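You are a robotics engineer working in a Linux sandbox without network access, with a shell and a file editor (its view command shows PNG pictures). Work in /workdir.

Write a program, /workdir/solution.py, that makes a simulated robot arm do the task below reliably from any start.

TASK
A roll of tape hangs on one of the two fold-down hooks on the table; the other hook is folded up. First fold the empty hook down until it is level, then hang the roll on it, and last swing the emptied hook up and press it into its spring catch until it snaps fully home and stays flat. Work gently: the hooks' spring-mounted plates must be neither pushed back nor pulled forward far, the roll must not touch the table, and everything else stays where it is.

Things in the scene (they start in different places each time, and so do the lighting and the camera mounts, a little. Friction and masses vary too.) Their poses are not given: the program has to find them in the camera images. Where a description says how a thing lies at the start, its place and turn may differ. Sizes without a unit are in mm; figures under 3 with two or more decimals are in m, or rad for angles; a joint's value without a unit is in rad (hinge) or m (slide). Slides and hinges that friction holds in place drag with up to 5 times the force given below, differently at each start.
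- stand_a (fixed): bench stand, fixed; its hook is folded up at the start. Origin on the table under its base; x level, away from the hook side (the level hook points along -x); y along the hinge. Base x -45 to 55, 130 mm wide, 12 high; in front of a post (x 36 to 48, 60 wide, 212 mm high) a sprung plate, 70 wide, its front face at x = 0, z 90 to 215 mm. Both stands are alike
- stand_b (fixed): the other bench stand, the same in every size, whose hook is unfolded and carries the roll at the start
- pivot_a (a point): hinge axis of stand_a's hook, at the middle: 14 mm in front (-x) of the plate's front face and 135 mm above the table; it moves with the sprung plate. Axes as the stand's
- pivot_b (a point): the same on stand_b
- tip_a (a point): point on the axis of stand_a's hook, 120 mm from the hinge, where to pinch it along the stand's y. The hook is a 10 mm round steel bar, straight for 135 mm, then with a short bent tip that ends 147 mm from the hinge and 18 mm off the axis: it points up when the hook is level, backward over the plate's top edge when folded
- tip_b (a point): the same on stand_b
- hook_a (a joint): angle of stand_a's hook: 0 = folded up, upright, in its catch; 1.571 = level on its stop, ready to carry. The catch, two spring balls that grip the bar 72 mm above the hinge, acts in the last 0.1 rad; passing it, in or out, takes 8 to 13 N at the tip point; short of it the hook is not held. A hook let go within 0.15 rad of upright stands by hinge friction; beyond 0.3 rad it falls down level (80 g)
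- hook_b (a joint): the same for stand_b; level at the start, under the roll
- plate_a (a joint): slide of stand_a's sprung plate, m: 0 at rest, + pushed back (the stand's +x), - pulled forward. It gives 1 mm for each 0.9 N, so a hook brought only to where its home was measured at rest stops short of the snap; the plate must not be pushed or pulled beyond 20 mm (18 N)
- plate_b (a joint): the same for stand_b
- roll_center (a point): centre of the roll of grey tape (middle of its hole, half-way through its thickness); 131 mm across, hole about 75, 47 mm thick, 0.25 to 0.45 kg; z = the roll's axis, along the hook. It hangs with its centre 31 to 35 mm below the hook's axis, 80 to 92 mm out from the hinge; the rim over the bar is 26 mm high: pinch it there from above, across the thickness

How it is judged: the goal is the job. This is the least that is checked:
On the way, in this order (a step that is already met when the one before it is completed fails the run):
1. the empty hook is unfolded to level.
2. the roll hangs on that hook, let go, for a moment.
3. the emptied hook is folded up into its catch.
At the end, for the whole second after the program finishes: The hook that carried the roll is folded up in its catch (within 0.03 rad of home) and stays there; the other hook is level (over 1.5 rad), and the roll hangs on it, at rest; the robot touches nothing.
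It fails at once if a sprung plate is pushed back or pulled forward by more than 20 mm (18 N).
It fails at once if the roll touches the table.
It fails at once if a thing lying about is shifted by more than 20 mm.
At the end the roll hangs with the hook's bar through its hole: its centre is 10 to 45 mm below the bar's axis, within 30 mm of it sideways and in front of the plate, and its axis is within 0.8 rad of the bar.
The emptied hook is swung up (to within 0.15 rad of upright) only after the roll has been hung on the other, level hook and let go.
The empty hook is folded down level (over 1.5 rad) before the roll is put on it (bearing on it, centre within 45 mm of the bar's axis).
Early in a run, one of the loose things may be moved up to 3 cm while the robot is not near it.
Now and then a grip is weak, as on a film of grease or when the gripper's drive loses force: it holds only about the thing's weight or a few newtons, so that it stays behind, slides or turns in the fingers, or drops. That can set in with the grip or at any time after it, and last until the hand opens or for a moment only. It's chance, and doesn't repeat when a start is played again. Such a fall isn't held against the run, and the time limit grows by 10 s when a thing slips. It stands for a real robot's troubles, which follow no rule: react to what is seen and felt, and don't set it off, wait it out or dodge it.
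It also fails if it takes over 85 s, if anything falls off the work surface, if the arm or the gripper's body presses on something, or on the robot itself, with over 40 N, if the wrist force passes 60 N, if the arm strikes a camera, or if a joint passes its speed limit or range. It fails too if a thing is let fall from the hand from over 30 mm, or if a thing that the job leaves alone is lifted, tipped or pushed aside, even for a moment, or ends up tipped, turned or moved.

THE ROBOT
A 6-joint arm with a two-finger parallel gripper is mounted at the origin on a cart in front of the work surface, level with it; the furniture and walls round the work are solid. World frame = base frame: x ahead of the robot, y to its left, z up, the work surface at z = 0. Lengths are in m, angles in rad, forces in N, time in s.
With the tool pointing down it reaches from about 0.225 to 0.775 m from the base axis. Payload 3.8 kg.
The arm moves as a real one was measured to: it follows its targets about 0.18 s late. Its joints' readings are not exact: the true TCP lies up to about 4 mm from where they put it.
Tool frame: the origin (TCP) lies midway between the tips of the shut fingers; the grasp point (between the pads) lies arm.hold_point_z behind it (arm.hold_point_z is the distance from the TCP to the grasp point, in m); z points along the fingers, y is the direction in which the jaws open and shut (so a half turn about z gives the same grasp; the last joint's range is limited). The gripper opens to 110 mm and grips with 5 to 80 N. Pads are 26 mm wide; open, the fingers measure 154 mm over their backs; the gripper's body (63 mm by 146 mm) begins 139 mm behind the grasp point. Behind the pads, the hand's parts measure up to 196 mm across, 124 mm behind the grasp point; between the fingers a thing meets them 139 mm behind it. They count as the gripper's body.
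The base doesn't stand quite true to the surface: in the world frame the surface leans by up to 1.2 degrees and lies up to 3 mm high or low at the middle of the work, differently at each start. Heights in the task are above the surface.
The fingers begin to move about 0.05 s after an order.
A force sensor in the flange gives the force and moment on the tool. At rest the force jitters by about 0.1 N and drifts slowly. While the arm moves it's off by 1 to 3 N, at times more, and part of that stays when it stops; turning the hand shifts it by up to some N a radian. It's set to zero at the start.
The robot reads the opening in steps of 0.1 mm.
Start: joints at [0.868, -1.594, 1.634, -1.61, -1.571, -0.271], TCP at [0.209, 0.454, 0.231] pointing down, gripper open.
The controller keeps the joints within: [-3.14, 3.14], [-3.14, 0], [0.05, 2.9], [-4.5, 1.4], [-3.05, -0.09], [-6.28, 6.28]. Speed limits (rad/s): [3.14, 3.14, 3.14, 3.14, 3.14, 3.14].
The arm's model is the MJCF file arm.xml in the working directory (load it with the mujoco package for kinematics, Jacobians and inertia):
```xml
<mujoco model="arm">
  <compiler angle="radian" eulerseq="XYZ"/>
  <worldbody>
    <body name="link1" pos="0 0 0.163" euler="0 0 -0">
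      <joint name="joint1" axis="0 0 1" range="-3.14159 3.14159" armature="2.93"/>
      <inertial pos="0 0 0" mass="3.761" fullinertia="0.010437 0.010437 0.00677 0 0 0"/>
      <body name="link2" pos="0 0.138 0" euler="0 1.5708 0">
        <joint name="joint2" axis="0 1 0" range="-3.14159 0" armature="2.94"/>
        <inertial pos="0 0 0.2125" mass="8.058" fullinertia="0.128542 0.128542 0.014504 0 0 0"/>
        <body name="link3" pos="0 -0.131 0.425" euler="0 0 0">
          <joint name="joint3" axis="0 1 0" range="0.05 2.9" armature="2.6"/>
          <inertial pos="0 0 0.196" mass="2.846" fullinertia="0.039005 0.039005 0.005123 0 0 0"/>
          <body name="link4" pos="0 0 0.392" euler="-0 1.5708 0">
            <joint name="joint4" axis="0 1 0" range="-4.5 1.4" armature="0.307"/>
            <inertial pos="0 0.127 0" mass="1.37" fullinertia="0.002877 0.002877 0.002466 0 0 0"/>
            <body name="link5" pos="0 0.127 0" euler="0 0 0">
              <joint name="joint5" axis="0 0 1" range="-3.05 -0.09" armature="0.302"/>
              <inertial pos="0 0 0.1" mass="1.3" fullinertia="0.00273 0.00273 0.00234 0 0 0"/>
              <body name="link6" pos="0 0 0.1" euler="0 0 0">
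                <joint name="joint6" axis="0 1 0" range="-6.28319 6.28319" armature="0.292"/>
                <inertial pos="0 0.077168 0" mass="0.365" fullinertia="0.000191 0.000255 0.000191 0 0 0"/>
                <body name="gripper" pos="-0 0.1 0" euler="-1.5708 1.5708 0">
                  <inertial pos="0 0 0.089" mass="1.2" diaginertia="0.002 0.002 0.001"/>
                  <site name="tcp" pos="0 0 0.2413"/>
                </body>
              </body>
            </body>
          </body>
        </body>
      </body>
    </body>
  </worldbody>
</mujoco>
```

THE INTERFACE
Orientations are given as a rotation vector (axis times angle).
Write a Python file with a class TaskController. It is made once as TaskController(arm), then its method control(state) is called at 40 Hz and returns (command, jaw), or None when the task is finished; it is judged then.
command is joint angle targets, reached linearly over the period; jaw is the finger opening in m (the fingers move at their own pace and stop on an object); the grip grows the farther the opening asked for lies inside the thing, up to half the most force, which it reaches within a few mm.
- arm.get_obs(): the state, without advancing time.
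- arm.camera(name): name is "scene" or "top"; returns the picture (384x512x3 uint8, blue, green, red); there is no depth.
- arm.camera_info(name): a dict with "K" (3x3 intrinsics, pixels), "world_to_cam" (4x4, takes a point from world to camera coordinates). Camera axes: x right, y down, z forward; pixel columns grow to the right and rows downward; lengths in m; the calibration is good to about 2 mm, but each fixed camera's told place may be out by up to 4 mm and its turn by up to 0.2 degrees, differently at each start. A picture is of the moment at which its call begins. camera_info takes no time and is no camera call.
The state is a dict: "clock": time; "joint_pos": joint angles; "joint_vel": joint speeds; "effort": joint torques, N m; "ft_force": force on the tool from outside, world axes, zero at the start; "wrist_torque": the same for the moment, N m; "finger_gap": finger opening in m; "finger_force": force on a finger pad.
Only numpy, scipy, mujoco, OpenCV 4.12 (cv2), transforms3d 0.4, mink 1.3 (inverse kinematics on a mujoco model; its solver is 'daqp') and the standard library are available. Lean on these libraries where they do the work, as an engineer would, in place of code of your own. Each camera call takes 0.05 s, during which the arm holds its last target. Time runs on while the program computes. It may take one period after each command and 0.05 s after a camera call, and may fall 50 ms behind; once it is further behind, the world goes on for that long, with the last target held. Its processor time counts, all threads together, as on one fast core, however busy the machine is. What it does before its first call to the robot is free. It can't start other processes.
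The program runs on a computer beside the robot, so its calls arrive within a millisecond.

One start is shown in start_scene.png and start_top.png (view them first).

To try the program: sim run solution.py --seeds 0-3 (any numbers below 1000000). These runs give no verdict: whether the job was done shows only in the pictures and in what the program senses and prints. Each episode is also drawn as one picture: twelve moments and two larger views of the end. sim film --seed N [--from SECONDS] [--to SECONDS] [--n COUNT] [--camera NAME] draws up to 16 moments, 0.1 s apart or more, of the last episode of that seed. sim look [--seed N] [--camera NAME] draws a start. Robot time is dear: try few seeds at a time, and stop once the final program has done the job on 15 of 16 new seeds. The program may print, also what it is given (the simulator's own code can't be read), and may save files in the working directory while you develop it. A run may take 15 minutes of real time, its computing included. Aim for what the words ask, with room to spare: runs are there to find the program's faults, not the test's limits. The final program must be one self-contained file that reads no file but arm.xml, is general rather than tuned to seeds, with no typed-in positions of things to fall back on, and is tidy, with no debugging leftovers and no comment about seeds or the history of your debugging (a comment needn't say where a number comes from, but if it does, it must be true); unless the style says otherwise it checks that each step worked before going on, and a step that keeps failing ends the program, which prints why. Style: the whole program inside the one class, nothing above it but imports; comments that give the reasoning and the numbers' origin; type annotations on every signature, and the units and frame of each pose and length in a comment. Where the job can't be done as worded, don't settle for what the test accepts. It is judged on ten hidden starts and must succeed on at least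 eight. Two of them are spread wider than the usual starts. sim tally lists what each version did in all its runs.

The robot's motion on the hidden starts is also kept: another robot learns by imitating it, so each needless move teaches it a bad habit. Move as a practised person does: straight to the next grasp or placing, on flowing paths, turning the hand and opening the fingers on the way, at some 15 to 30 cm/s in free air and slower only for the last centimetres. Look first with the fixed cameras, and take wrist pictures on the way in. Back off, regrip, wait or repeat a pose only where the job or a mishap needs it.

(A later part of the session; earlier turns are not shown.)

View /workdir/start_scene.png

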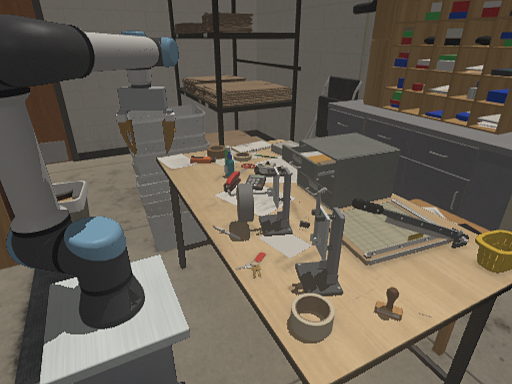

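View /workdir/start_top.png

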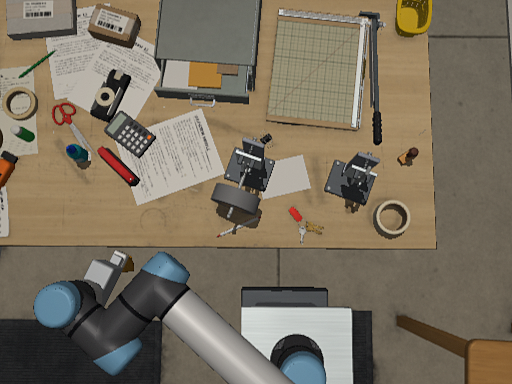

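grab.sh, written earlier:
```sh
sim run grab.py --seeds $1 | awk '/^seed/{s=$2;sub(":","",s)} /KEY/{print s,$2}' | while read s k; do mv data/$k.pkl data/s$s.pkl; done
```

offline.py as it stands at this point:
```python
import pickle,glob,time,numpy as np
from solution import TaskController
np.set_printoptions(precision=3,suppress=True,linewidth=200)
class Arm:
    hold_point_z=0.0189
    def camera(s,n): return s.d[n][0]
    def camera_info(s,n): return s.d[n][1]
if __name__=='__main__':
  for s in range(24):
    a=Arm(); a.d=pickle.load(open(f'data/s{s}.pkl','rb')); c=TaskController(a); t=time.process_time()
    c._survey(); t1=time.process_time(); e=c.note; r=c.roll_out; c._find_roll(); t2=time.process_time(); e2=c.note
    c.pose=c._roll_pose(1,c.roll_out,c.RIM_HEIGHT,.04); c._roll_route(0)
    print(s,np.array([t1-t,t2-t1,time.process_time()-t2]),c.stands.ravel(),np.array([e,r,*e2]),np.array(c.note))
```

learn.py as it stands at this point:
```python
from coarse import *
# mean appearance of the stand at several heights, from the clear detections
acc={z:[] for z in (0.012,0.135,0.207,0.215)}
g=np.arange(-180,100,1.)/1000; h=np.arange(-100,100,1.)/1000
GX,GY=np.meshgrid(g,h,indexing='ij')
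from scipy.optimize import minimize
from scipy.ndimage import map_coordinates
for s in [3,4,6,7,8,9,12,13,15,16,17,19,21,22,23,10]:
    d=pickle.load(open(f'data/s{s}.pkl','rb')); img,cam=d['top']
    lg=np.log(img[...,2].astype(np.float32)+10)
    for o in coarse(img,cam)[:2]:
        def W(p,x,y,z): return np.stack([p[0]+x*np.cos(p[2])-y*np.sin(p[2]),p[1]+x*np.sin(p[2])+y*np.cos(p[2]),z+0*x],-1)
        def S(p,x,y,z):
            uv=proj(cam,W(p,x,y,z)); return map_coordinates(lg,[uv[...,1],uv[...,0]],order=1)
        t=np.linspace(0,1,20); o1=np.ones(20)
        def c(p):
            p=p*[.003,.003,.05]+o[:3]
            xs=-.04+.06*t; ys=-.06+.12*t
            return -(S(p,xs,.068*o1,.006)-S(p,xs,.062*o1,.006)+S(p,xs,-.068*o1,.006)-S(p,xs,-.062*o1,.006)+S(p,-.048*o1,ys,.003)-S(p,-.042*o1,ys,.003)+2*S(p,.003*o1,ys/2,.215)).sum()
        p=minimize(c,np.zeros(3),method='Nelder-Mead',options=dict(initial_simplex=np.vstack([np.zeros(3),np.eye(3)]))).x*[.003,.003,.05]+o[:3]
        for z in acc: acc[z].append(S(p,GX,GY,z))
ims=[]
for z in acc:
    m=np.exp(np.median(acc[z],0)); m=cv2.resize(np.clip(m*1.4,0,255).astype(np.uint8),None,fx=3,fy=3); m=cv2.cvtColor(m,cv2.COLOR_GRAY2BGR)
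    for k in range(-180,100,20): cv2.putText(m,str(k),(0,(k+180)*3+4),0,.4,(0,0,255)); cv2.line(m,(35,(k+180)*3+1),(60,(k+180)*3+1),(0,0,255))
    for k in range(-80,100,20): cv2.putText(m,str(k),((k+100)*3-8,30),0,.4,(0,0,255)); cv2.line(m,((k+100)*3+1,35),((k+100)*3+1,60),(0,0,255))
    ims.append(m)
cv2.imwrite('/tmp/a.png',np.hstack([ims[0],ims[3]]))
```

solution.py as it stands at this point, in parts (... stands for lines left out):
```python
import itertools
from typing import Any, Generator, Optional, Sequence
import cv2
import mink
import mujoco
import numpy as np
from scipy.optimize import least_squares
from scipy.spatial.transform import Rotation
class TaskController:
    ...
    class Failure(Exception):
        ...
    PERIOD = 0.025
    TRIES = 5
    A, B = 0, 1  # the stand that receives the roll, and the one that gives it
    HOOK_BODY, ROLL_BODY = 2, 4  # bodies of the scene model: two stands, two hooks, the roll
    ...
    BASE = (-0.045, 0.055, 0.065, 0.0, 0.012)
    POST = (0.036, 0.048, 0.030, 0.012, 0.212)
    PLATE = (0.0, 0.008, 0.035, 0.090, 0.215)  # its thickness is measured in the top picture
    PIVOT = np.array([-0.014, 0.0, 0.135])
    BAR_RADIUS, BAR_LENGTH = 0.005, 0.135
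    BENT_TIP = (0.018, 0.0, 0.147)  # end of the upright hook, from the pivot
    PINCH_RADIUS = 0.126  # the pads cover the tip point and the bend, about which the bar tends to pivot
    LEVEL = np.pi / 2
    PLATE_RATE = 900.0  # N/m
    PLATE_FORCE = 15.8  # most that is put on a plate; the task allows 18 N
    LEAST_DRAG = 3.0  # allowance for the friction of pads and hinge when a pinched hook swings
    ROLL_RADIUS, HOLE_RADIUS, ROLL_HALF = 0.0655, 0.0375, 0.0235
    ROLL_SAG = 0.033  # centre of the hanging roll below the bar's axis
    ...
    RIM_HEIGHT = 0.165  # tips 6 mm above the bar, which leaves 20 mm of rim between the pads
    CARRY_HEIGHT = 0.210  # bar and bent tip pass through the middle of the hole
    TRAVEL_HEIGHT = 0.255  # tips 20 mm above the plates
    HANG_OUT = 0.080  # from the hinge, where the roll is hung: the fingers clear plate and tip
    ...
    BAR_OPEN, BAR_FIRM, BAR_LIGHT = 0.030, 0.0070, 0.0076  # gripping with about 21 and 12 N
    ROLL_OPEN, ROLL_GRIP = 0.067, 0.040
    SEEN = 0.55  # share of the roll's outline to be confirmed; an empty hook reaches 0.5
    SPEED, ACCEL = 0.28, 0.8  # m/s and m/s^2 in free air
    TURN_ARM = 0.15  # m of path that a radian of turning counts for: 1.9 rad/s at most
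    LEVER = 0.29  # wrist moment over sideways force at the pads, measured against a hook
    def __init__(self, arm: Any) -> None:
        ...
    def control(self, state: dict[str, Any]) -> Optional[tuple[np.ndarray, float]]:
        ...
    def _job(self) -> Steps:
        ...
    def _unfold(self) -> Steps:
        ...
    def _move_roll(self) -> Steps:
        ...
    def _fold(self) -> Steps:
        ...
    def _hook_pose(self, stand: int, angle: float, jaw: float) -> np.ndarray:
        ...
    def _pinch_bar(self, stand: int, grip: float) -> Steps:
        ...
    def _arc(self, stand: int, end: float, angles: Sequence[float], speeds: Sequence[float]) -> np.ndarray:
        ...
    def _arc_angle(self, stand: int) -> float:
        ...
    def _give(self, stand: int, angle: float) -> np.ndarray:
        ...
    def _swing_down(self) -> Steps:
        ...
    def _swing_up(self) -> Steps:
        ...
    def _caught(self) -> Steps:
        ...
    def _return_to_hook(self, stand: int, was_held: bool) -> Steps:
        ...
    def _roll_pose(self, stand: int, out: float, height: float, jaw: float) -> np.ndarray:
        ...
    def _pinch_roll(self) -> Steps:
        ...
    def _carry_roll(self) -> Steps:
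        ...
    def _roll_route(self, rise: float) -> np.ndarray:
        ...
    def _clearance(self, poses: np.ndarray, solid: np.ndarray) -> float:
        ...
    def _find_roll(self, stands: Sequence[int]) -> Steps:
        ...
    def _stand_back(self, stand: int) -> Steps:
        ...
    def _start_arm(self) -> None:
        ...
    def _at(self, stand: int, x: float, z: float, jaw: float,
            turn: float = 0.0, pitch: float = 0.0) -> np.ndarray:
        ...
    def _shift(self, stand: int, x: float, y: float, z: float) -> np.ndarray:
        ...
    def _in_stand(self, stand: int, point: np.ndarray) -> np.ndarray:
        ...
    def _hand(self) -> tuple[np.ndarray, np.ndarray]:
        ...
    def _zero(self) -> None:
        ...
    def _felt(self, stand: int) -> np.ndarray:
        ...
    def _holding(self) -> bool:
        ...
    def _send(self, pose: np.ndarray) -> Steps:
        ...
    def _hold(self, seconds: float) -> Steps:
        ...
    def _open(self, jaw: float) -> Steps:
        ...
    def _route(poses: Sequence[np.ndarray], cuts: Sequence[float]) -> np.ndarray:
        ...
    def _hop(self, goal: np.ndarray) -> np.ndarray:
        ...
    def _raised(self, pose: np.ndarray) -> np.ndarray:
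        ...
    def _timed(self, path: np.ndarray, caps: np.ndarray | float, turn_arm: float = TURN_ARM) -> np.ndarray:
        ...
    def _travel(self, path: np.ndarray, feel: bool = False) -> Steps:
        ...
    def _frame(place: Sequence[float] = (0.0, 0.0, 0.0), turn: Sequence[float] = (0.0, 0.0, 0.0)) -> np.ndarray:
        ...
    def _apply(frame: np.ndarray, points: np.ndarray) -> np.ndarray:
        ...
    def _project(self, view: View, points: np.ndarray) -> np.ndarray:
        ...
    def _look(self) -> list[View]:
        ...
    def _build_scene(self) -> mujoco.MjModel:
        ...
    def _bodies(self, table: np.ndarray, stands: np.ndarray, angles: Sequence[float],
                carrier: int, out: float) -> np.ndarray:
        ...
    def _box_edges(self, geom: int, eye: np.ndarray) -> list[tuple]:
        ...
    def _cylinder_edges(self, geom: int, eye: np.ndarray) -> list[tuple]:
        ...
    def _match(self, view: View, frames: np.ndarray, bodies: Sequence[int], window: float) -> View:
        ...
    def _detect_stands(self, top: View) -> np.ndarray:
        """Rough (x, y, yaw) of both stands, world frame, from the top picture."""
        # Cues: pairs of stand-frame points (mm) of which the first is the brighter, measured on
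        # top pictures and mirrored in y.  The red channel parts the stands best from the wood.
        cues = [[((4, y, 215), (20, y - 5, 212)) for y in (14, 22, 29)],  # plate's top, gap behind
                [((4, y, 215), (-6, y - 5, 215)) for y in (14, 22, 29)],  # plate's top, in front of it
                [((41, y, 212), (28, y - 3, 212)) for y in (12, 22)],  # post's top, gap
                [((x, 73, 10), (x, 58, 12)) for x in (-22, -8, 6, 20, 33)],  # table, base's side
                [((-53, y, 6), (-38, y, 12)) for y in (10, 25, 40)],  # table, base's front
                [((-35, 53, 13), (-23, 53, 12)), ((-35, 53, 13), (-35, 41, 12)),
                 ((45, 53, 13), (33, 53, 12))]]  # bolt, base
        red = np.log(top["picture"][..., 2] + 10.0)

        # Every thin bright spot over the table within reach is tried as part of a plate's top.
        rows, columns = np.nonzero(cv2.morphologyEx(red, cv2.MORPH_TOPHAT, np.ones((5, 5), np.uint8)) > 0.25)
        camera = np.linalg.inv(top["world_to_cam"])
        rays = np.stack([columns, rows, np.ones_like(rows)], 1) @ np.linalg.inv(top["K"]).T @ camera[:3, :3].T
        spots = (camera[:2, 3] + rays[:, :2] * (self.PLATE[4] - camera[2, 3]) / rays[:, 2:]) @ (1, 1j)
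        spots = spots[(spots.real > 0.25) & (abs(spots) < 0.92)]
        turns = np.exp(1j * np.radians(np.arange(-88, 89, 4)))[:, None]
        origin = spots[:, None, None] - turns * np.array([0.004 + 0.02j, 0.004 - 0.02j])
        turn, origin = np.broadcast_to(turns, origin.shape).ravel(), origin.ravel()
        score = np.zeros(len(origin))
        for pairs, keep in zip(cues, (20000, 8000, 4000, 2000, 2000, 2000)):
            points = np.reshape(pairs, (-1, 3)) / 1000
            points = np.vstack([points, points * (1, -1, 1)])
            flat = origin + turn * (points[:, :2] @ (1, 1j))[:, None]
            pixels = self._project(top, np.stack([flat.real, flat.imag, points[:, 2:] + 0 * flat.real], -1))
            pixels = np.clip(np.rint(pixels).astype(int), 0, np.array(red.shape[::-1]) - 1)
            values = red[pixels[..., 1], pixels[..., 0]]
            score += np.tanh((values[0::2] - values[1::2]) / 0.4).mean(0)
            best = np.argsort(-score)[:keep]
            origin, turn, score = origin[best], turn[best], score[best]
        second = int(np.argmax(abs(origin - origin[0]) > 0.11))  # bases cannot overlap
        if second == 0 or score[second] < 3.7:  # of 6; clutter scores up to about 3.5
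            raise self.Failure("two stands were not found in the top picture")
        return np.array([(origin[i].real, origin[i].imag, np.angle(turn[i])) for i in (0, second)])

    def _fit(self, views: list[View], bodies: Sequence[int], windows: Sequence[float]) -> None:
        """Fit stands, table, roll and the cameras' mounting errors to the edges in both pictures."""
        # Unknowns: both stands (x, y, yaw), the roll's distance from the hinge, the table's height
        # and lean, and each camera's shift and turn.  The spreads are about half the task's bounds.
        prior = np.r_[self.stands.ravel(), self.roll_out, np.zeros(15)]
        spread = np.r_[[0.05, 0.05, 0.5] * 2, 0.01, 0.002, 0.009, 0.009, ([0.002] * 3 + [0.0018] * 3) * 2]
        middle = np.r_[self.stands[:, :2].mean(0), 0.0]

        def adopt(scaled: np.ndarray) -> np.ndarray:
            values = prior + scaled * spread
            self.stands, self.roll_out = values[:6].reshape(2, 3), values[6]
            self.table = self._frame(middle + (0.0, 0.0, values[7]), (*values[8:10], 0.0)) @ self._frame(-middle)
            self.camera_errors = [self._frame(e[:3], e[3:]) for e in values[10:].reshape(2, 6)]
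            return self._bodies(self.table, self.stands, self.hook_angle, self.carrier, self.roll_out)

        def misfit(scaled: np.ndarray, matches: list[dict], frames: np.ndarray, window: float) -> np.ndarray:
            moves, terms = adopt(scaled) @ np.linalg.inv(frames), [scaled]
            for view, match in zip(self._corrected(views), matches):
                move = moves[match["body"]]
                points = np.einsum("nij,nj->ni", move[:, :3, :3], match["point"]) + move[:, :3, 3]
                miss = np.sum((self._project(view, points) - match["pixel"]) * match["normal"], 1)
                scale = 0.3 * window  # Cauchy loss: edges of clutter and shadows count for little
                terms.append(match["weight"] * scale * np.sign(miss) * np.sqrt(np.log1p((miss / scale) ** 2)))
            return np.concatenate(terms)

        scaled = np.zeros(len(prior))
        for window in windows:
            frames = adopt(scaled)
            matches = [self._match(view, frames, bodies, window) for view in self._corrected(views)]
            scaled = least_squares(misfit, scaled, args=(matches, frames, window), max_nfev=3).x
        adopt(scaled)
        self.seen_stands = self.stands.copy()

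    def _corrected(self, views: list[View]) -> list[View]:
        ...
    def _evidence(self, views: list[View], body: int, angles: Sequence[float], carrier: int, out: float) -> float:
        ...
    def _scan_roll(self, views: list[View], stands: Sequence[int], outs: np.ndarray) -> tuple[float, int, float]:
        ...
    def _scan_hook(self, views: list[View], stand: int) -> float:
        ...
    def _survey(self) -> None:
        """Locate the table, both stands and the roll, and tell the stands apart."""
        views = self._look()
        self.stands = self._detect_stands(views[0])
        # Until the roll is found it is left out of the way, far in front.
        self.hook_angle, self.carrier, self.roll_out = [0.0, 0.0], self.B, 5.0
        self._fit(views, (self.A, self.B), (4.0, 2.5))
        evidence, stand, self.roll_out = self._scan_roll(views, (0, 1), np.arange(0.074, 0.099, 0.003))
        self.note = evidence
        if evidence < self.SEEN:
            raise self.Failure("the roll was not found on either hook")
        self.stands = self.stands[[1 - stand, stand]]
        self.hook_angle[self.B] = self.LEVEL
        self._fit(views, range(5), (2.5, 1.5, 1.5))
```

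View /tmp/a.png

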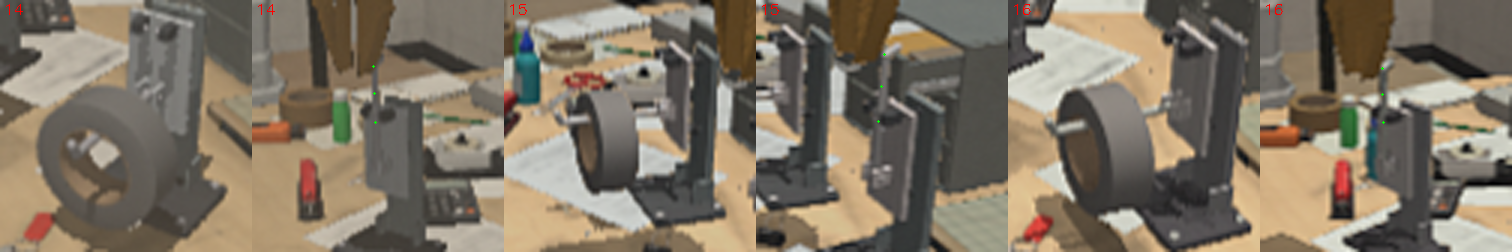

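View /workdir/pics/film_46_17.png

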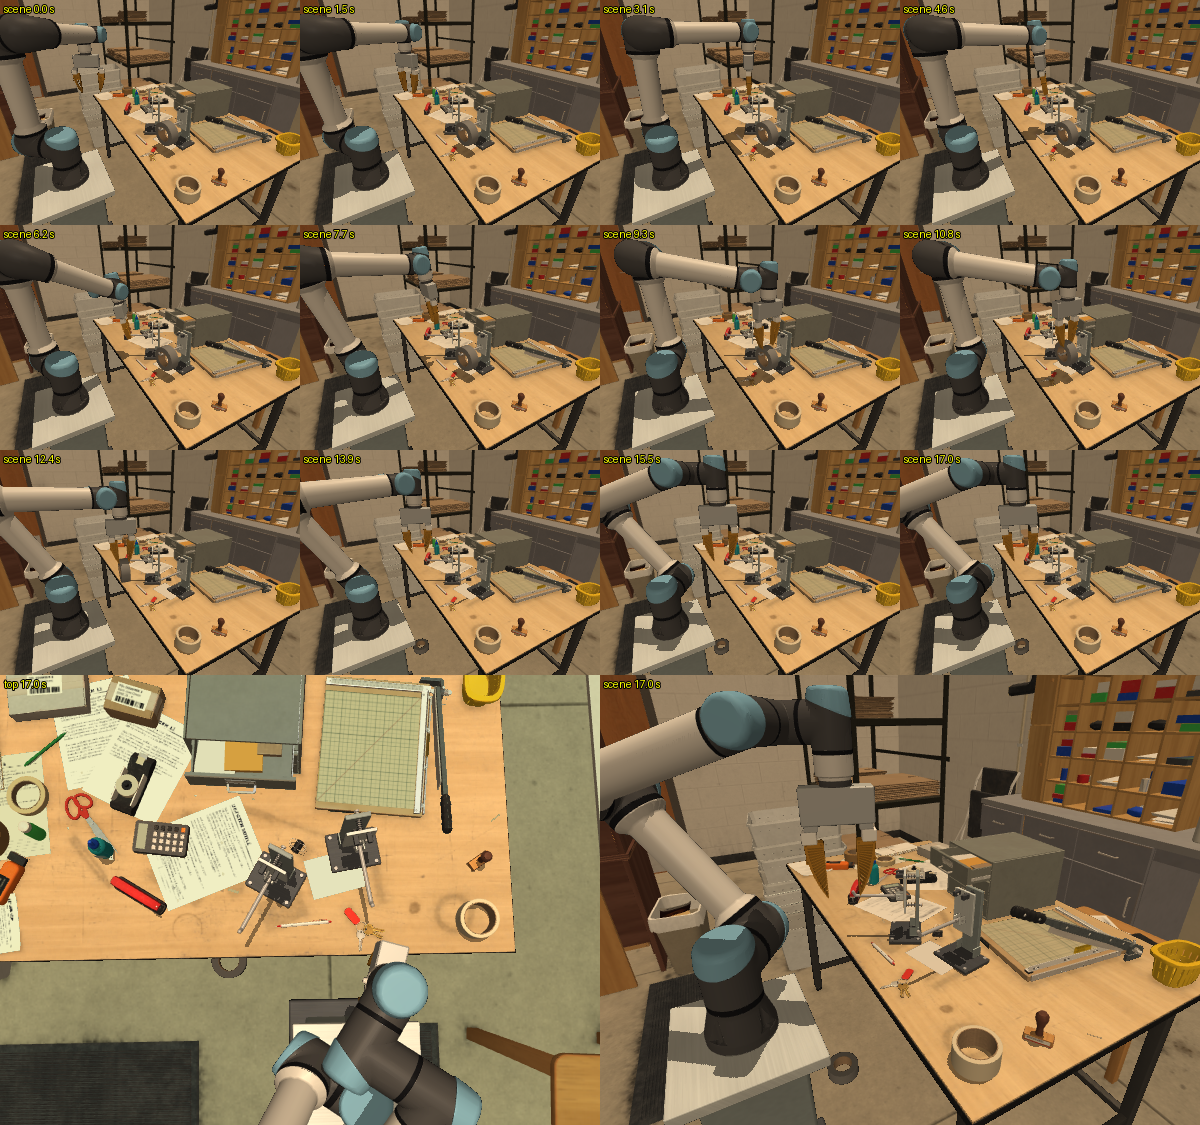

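```bash
cd /workdir; mkdir -p looks; time (for s in $(seq 100 199); do p=$(sim look --seed $s --camera top | awk '{print $2}'); mv $p looks/t$s.png; done); python -c "
import cv2; print(cv2.imread('looks/t100.png').shape)"
```

```text
(384, 512, 3)

real	4m13.029s
user	0m2.960s
sys	0m0.772s
```

```bash
cd /workdir; cat > wide.py <<'E'
import pickle,numpy as np,cv2,re
from offline import Arm
src=open('solution.py').read().replace("        if second == 0 or","        third=int(np.argmax((abs(origin-origin[0])>0.11)&(abs(origin-origin[second])>0.11))); self.sc=score[[0,second,third]]\n        if second == 0 or")
ns={}; exec(src,ns); TC=ns['TaskController']
np.set_printoptions(precision=2,suppress=True,linewidth=200)
ref=pickle.load(open('data/s0.pkl','rb')); rimg,rcam=ref['top']; K=rcam['K']
sift=cv2.SIFT_create(); k0,d0=sift.detectAndCompute(rimg,None)
def calib(img):
    # rough calibration from the table's texture against a calibrated picture
    k,d=sift.detectAndCompute(img,None); m=[a for a,b in cv2.BFMatcher().knnMatch(d0,d,k=2) if a.distance<.75*b.distance]
    p0=np.array([k0[x.queryIdx].pt for x in m]); p1=np.array([k[x.trainIdx].pt for x in m]); keep=p0[:,1]<235
    M,_=cv2.estimateAffinePartial2D(p0[keep],p1[keep],ransacReprojThreshold=3)
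    return dict(K=np.vstack([M,[0,0,1]])@K,world_to_cam=rcam['world_to_cam'])
R=[]
for s in range(100,200):
    img=cv2.imread(f'looks/t{s}.png'); a=Arm(); cam=calib(img); a.d=dict(top=(img,cam),scene=(img,cam)); c=TC(a)
    try:
        c._survey(); e=c.note; c.pose=c._roll_pose(1,c.roll_out,c.RIM_HEIGHT,.04); c._roll_route(0)
        tipB=c._hook_pose(1,c.LEVEL,0); tipA=c._hook_pose(0,c.LEVEL,0)
        R.append([s,*c.sc,e,*c.stands.ravel(),*c.note,np.linalg.norm(tipB[:2]-c._roll_pose(0,.08,0,0)[:2]),np.linalg.norm(tipA[:2]-c._roll_pose(1,.086,0,0)[:2])])
    except TC.Failure as f: print(s,f,c.sc)
R=np.array(R); np.set_printoptions(precision=3)
print('seed sc1 sc2 sc3 ev | A | B | side lift outb outa clear reach tipB-roll tipA-roll'); print(R.min(0)); print(R.max(0))
print(R[np.argsort(R[:,2])[:4]]); print(R[np.argsort(R[:,15])[:8]]); print(R[np.argsort(R[:,16])[:3]])
E
OMP_NUM_THREADS=1 python wide.py
```

```text
165 the roll was not found on either hook [5.59 5.06 3.03]
seed sc1 sc2 sc3 ev | A | B | side lift outb outa clear reach tipB-roll tipA-roll
[100.      4.842   4.173   2.867   0.57    0.45   -0.196  -0.804   0.47   -0.157  -0.723   0.      0.      0.192   0.192   0.018   0.267   0.147   0.165]
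[199.      5.884   5.794   4.036   0.921   0.637   0.425   0.669   0.637   0.441   0.88    0.      0.11    0.275   0.275   0.021   0.415   0.594   0.58 ]
[[192.      5.292   4.173   3.457   0.844   0.508   0.42   -0.23    0.62   -0.037   0.086   0.      0.      0.192   0.24    0.021   0.383   0.494   0.519]
 [196.      5.581   4.268   3.256   0.836   0.45   -0.154   0.45    0.572   0.241  -0.183   0.      0.      0.192   0.275   0.021   0.267   0.466   0.497]
 [184.      5.352   4.519   3.114   0.584   0.637   0.256  -0.301   0.519  -0.157   0.103   0.      0.      0.215   0.192   0.018   0.331   0.485   0.472]
 [154.      5.173   4.572   3.331   0.595   0.52    0.42   -0.033   0.621  -0.095   0.257   0.      0.      0.215   0.215   0.021   0.365   0.557   0.564]]
[[166.      5.839   5.506   3.391   0.869   0.522  -0.059  -0.46    0.637   0.281  -0.262   0.      0.      0.192   0.192   0.018   0.345   0.34    0.336]
 [112.      5.628   4.623   3.162   0.879   0.59    0.303  -0.804   0.562  -0.03   -0.016   0.      0.      0.215   0.24    0.018   0.339   0.411   0.433]
 [109.      5.817   5.307   3.458   0.821   0.528  -0.058  -0.217   0.586   0.365   0.085   0.      0.      0.192   0.192   0.018   0.33    0.391   0.396]
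 [147.      5.735   5.691   3.61    0.841   0.56   -0.071  -0.036   0.509   0.435   0.51    0.      0.      0.192   0.192   0.018   0.349   0.441   0.452]
 [140.      5.679   5.586   3.476   0.604   0.507   0.281   0.191   0.564  -0.082  -0.11    0.      0.      0.215   0.192   0.018   0.329   0.33    0.339]
 [122.      5.493   5.268   3.087   0.782   0.503   0.323   0.25    0.578   0.045  -0.295   0.      0.      0.275   0.192   0.018   0.35    0.217   0.244]
 [184.      5.352   4.519   3.114   0.584   0.637   0.256  -0.301   0.519  -0.157   0.103   0.      0.      0.215   0.192   0.018   0.331   0.485   0.472]
 [134.      5.703   5.083   4.002   0.682   0.501  -0.133   0.138   0.563   0.188  -0.042   0.      0.      0.192   0.215   0.018   0.304   0.34    0.359]]
[[196.      5.581   4.268   3.256   0.836   0.45   -0.154   0.45    0.572   0.241  -0.183   0.      0.      0.192   0.275   0.021   0.267   0.466   0.497]
 [118.      5.265   5.246   3.469   0.762   0.478  -0.152  -0.255   0.576   0.389   0.32    0.      0.      0.192   0.215   0.021   0.273   0.476   0.493]
 [149.      5.703   4.777   3.503   0.691   0.463   0.26    0.008   0.525  -0.108   0.482   0.      0.      0.215   0.215   0.021   0.278   0.434   0.429]]
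```

```bash
cd /workdir; for s in 165 192 196 184 154 134 140 112; do bash grab.sh $s; done; cat > hard.py <<'E'
import pickle,numpy as np,cv2,glob,sys,time
from offline import Arm
src=open('solution.py').read().replace("        if second == 0 or","        third=int(np.argmax((abs(origin-origin[0])>0.11)&(abs(origin-origin[second])>0.11))); self.sc=score[[0,second,third]]; self.th=origin[third]\n        if second == 0 or")
ns={}; exec(src,ns); TC=ns['TaskController']
np.set_printoptions(precision=3,suppress=True,linewidth=200)
T=[]
for s in (165,192,196,184,154,134,140,112):
    a=Arm(); a.d=pickle.load(open(f'data/s{s}.pkl','rb')); c=TC(a)
    try:
        c._survey(); V=c._look(); print(s,c.sc,np.round(c.th,2),round(c.note,2),c.stands.ravel(),round(c.roll_out,3),np.array([c._evidence(V,b,c.hook_angle,1,c.roll_out) for b in range(5)]))
    except TC.Failure as f: print(s,f,c.sc,c.note)
    T.append(cv2.resize(a.d['top'][0][90:250,100:420],None,fx=2,fy=2,interpolation=cv2.INTER_CUBIC))
cv2.imwrite('/tmp/a.png',np.vstack([np.hstack(T[i:i+2]) for i in range(0,8,2)]))
E
OMP_NUM_THREADS=1 python hard.py
```

View /tmp/a.png

```text
165 [5.623 5.008 3.103] (0.57+0.43j) 0.69 [ 0.5    0.324  0.556  0.612 -0.088  0.339] 0.083 [0.831 0.864 0.777 0.776 0.807]
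192 [5.402 4.171 3.276] (0.62+0.44j) 0.85 [ 0.507  0.419 -0.223  0.621 -0.033  0.095] 0.089 [0.817 0.831 0.727 0.69  0.874]
196 [5.536 4.645 3.291] (0.82-0.18j) 0.83 [ 0.46  -0.15   0.458  0.574  0.242 -0.194] 0.083 [0.619 0.705 0.631 0.552 0.788]
184 [4.7   4.683 3.223] (0.81-0.17j) 0.79 [ 0.637  0.261 -0.294  0.522 -0.151  0.104] 0.085 [0.816 0.81  0.738 0.76  0.866]
154 [5.315 4.576 3.154] (0.65+0.52j) 0.63 [ 0.515  0.423 -0.042  0.615 -0.09   0.262] 0.089 [0.78  0.759 0.748 0.765 0.773]
134 [5.678 5.224 3.433] (0.74+0.48j) 0.77 [ 0.505 -0.136  0.142  0.563  0.182 -0.034] 0.088 [0.823 0.858 0.725 0.762 0.836]
140 [5.678 5.677 3.548] (0.67+0.52j) 0.82 [ 0.505  0.283  0.196  0.565 -0.08  -0.1  ] 0.083 [0.83  0.853 0.683 0.81  0.856]
112 [5.39  4.509 3.485] (0.68+0.5j) 0.86 [ 0.588  0.306 -0.776  0.563 -0.025 -0.01 ] 0.086 [0.768 0.831 0.756 0.771 0.867]
```

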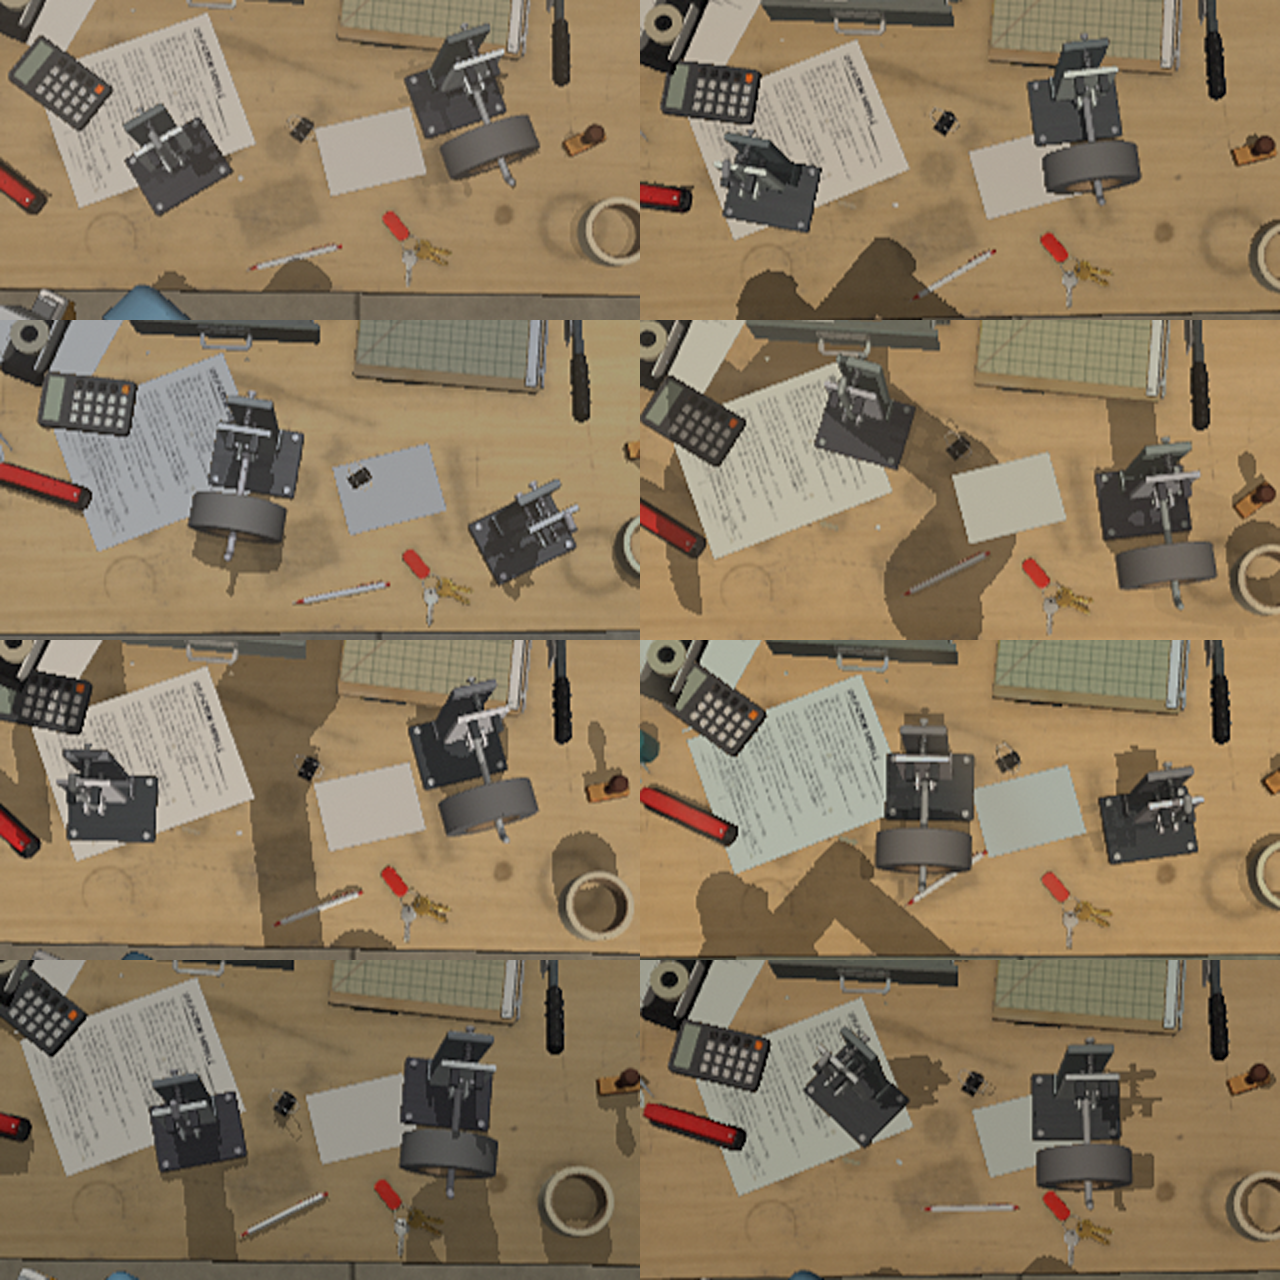

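```bash
cd /workdir; cat > conv.py <<'E'
import pickle,numpy as np,cv2,glob,sys,time
from multiprocessing import Pool
from offline import Arm
np.set_printoptions(precision=2,suppress=True,linewidth=220)
seeds=list(range(24))+[165,192,196,184,154,134,140,112]
def run(v):
    src=open('solution.py').read().replace("(4.0, 2.5))",v[0]+")").replace("max_nfev=3",f"max_nfev={v[1]}").replace("if evidence < self.SEEN","if evidence < 0")
    ns={}; exec(src,ns); TC=ns['TaskController']; out=[]; rng=np.random.default_rng(0); t=time.process_time()
    for s in seeds:
        for rep in range(3):
            a=Arm(); a.d=pickle.load(open(f'data/s{s}.pkl','rb')); c=TC(a)
            if rep:
                for n in ('top','scene'): a.d[n][1]['world_to_cam']=c._frame(rng.uniform(-.003,.003,3),rng.uniform(-.0025,.0025,3))@a.d[n][1]['world_to_cam']
            c._survey(); V=c._look(); out.append([s,rep,c.note,min(c._evidence(V,b,c.hook_angle,1,c.roll_out) for b in (0,1,4))])
    o=np.array(out); return v,(time.process_time()-t)/len(o),o[:,2].min(),o[:,3].mean(),o[np.argsort(o[:,3])[:6]][:,[0,1,3]].ravel()
with Pool(4) as p:
    for r in p.map(run,[("(4.0, 2.5)",3),("(6.0, 4.0, 2.5)",3),("(7.0, 5.0, 3.5, 2.5)",3),("(6.0, 4.0, 3.0, 2.0)",4)]): print(*r)
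E
OMP_NUM_THREADS=1 OPENBLAS_NUM_THREADS=1 python conv.py
```

```text
Still running in the background as job /tmp/bash_jobs.1000/df26d5b036cb (pid 3477).
```

```bash
cd /workdir; cat /tmp/bash_jobs.1000/df26d5b036cb/stderr | tail -5; kill -- -$(cat /tmp/bash_jobs.1000/df26d5b036cb/pid); python - <<'E'
s=open('conv.py').read()
s=s[:s.index('with Pool')]+"print(*run((sys.argv[1],int(sys.argv[2]))))\n"
open('conv.py','w').write(s)
E
export OMP_NUM_THREADS=1 OPENBLAS_NUM_THREADS=1
timeout 300 python conv.py "(4.0, 2.5)" 3 & timeout 300 python conv.py "(6.0, 4.0, 2.5)" 3 & timeout 300 python conv.py "(7.0, 5.0, 3.5, 2.5)" 3 & timeout 300 python conv.py "(6.0, 4.0, 3.0, 2.0)" 4 & wait
```

```text
('(4.0, 2.5)', 3) 0.46610479071875005 0.470918213025198 0.8023772415273255 [154.     2.     0.51 196.     1.     0.61 196.     0.     0.62 196.     2.     0.62 192.     1.     0.65   3.     2.     0.65]
('(7.0, 5.0, 3.5, 2.5)', 3) 0.5245893492083333 0.61510811562376 0.8000121466617006 [154.     2.     0.33 196.     1.     0.61 196.     0.     0.62 196.     2.     0.63   3.     2.     0.65 192.     1.     0.65]
('(6.0, 4.0, 3.0, 2.0)', 4) 0.5858503795625 0.6280537801039302 0.8031960453237991 [154.     2.     0.37 196.     1.     0.61 196.     0.     0.63 196.     2.     0.64 192.     1.     0.64   3.     2.     0.71]
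```

```bash
cd /workdir; export OMP_NUM_THREADS=1 OPENBLAS_NUM_THREADS=1; sed -i '1i import faulthandler; faulthandler.enable(); faulthandler.dump_traceback_later(100,exit=True)' conv.py; time timeout 200 python conv.py "(6.0, 4.0, 2.5)" 3; echo rc $?
cat > ovl.py <<'E'
import pickle,numpy as np,cv2,sys
from offline import Arm
from solution import TaskController as TC
rows=[]
for s in sys.argv[1:]:
    a=Arm(); a.d=pickle.load(open(f'data/s{s}.pkl','rb')); c=TC(a); print(c._detect_stands(c._look()[0])); c._survey(); V=c._corrected(c._look()); F=c._bodies(c.table,c.stands,c.hook_angle,1,c.roll_out); row=[]
    print(c.stands,c.table[2],[np.r_[e[:3,3],cv2.Rodrigues(e[:3,:3])[0].ravel()].round(4) for e in c.camera_errors])
    for v in V:
        m=c._match(v,F,range(5),1.5)
        for k in (0,1):
            u=c._project(v,c._apply(F[k],np.array([-.03,0,.11]))); im=cv2.resize(cv2.getRectSubPix(v['picture'],(110,110),tuple(map(float,u))),None,fx=4,fy=4,interpolation=cv2.INTER_CUBIC).clip(0,255).astype(np.uint8)
            for q in (c._project(v,m['point'][m['visible']])-u)*4+219.5: cv2.circle(im,(int(round(q[0])),int(round(q[1]))),0,(0,255,0),-1)
            row.append(im)
    rows.append(np.hstack(row))
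cv2.imwrite('/tmp/a.png',np.vstack(rows))
E
python ovl.py 196 154
```

View /tmp/a.png

```text
('(6.0, 4.0, 2.5)', 3) 0.5193220103645834 0.592757337899769 0.8026836433969535 [154.     2.     0.57 196.     0.     0.61 196.     1.     0.61 196.     2.     0.64   3.     2.     0.65 192.     1.     0.65]
rc 0
[[ 0.575  0.233 -0.14 ]
 [ 0.457 -0.155  0.489]]
[[ 0.46  -0.15   0.458]
 [ 0.574  0.242 -0.194]] [ 0.003  0.016  1.    -0.004] [array([ 0.001, -0.001,  0.   ,  0.   ,  0.002, -0.003]), array([-0.001,  0.001,  0.001,  0.002,  0.002,  0.002])]
[[ 0.611 -0.088  0.209]
 [ 0.513  0.421 -0.07 ]]
[[ 0.515  0.423 -0.042]
 [ 0.615 -0.09   0.262]] [-0.004  0.008  1.    -0.003] [array([-0.   ,  0.001,  0.002, -0.002, -0.   , -0.   ]), array([ 0.001,  0.002,  0.001, -0.001,  0.001,  0.   ])]

real	0m51.677s
user	0m42.747s
sys	0m8.126s
```

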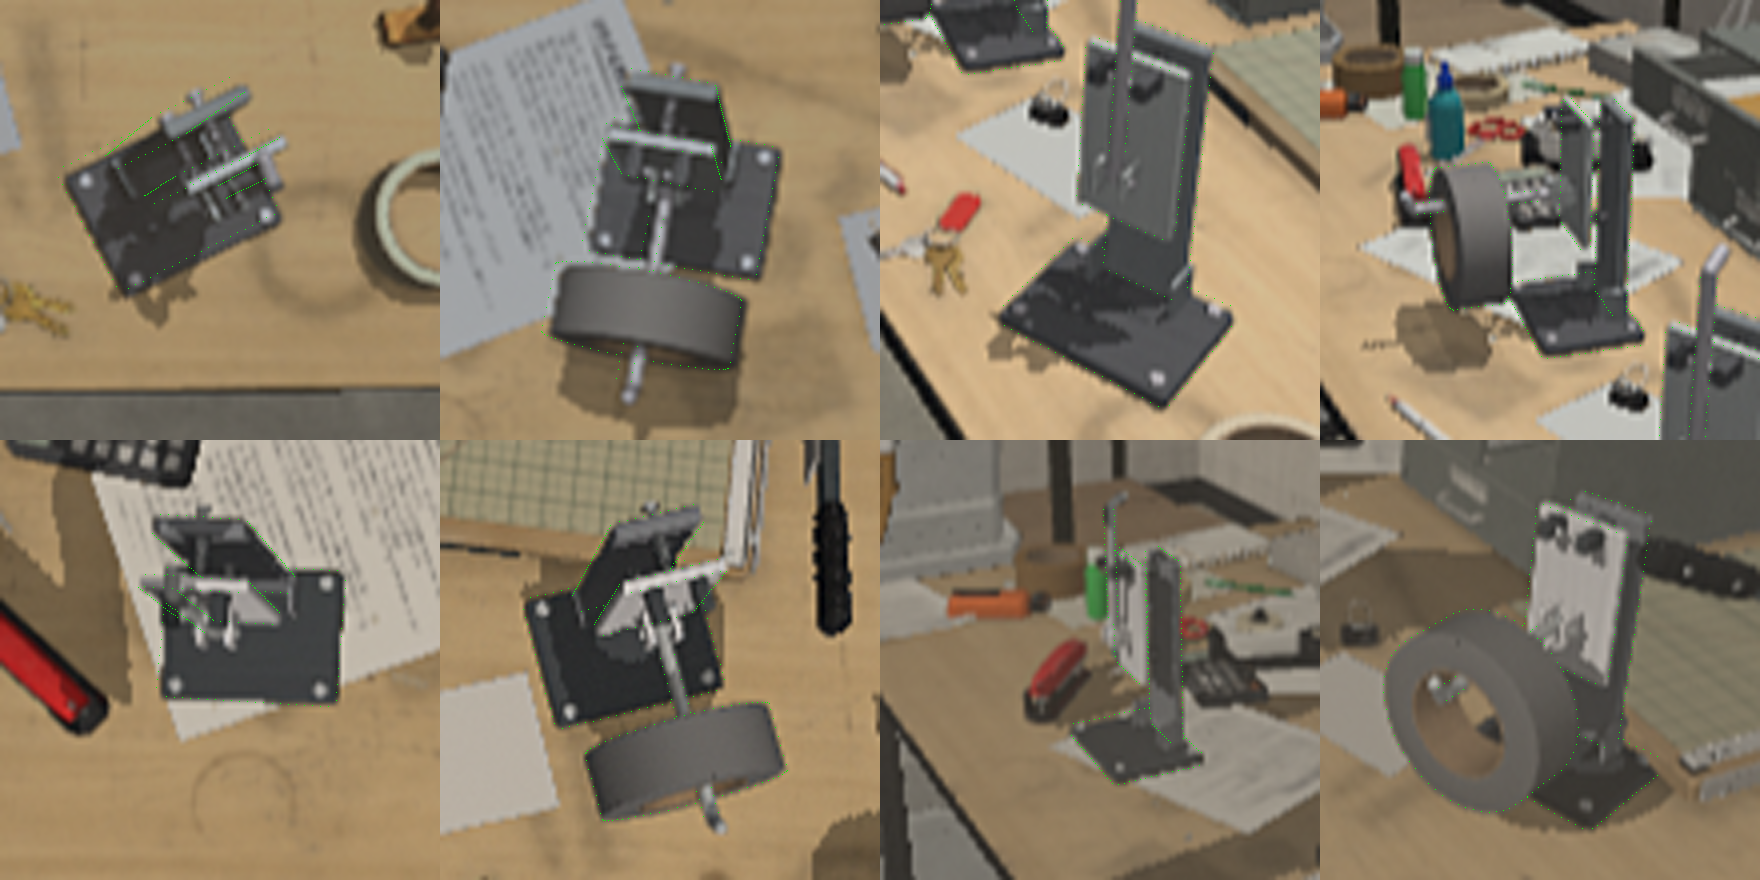

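```bash
cd /workdir; python - <<'E'
s=open('solution.py').read()
def rep(a,b):
    global s
    assert s.count(a)==1,a
    s=s.replace(a,b)
rep("        scaled = np.zeros(len(prior))\n","        scaled = np.r_[np.zeros(7), self.misalignment]\n")
rep("        adopt(scaled)\n        self.seen_stands = self.stands.copy()","        adopt(scaled)\n        self.seen_stands, self.misalignment = self.stands.copy(), scaled[7:]")
rep("        self._fit(views, (self.A, self.B), (4.0, 2.5))","        self.misalignment = np.zeros(15)\n        self._fit(views, (self.A, self.B), (6.0, 4.0, 2.5))")
open('solution.py','w').write(s)
c=open('conv.py').read().replace('replace("(4.0, 2.5))"','replace("(6.0, 4.0, 2.5))"')+"import resource; print('MB',resource.getrusage(resource.RUSAGE_SELF).ru_maxrss/1e3)\n"
open('conv.py','w').write(c)
E
cat /sys/fs/cgroup/memory.max /sys/fs/cgroup/memory.events 2>/dev/null; free -m
export OMP_NUM_THREADS=1 OPENBLAS_NUM_THREADS=1
for w in "(4.0, 2.5)" "(6.0, 4.0, 2.5)" "(7.0, 5.0, 3.5, 2.5)" "(5.0, 4.0, 2.5)"; do (timeout 300 python conv.py "$w" 3; echo "rc $?") & done; wait
```

```text
               total        used        free      shared  buff/cache   available
Mem:            8009         498        7382          13         364        7511
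Swap:              0           0           0
rc 137
('(4.0, 2.5)', 3) 0.5022755014791667 0.470918213025198 0.8143221483107662 [154.     2.     0.57 112.     2.     0.76 112.     1.     0.77 154.     0.     0.77 154.     1.     0.77 112.     0.     0.77]
MB 2621.344
rc 0
('(5.0, 4.0, 2.5)', 3) 0.5304580316979167 0.4644078985083045 0.8146482277804985 [154.     2.     0.61 112.     2.     0.77 154.     1.     0.77 112.     1.     0.77 154.     0.     0.77 112.     0.     0.78]
MB 2748.208
rc 0
('(6.0, 4.0, 2.5)', 3) 0.53147321790625 0.592757337899769 0.816491518777774 [112.     2.     0.76 112.     1.     0.77 154.     0.     0.77 154.     1.     0.77 154.     2.     0.77 112.     0.     0.77]
MB 2570.248
rc 0
bash:  3569 Killed                     timeout 300 python conv.py "$w" 3
```

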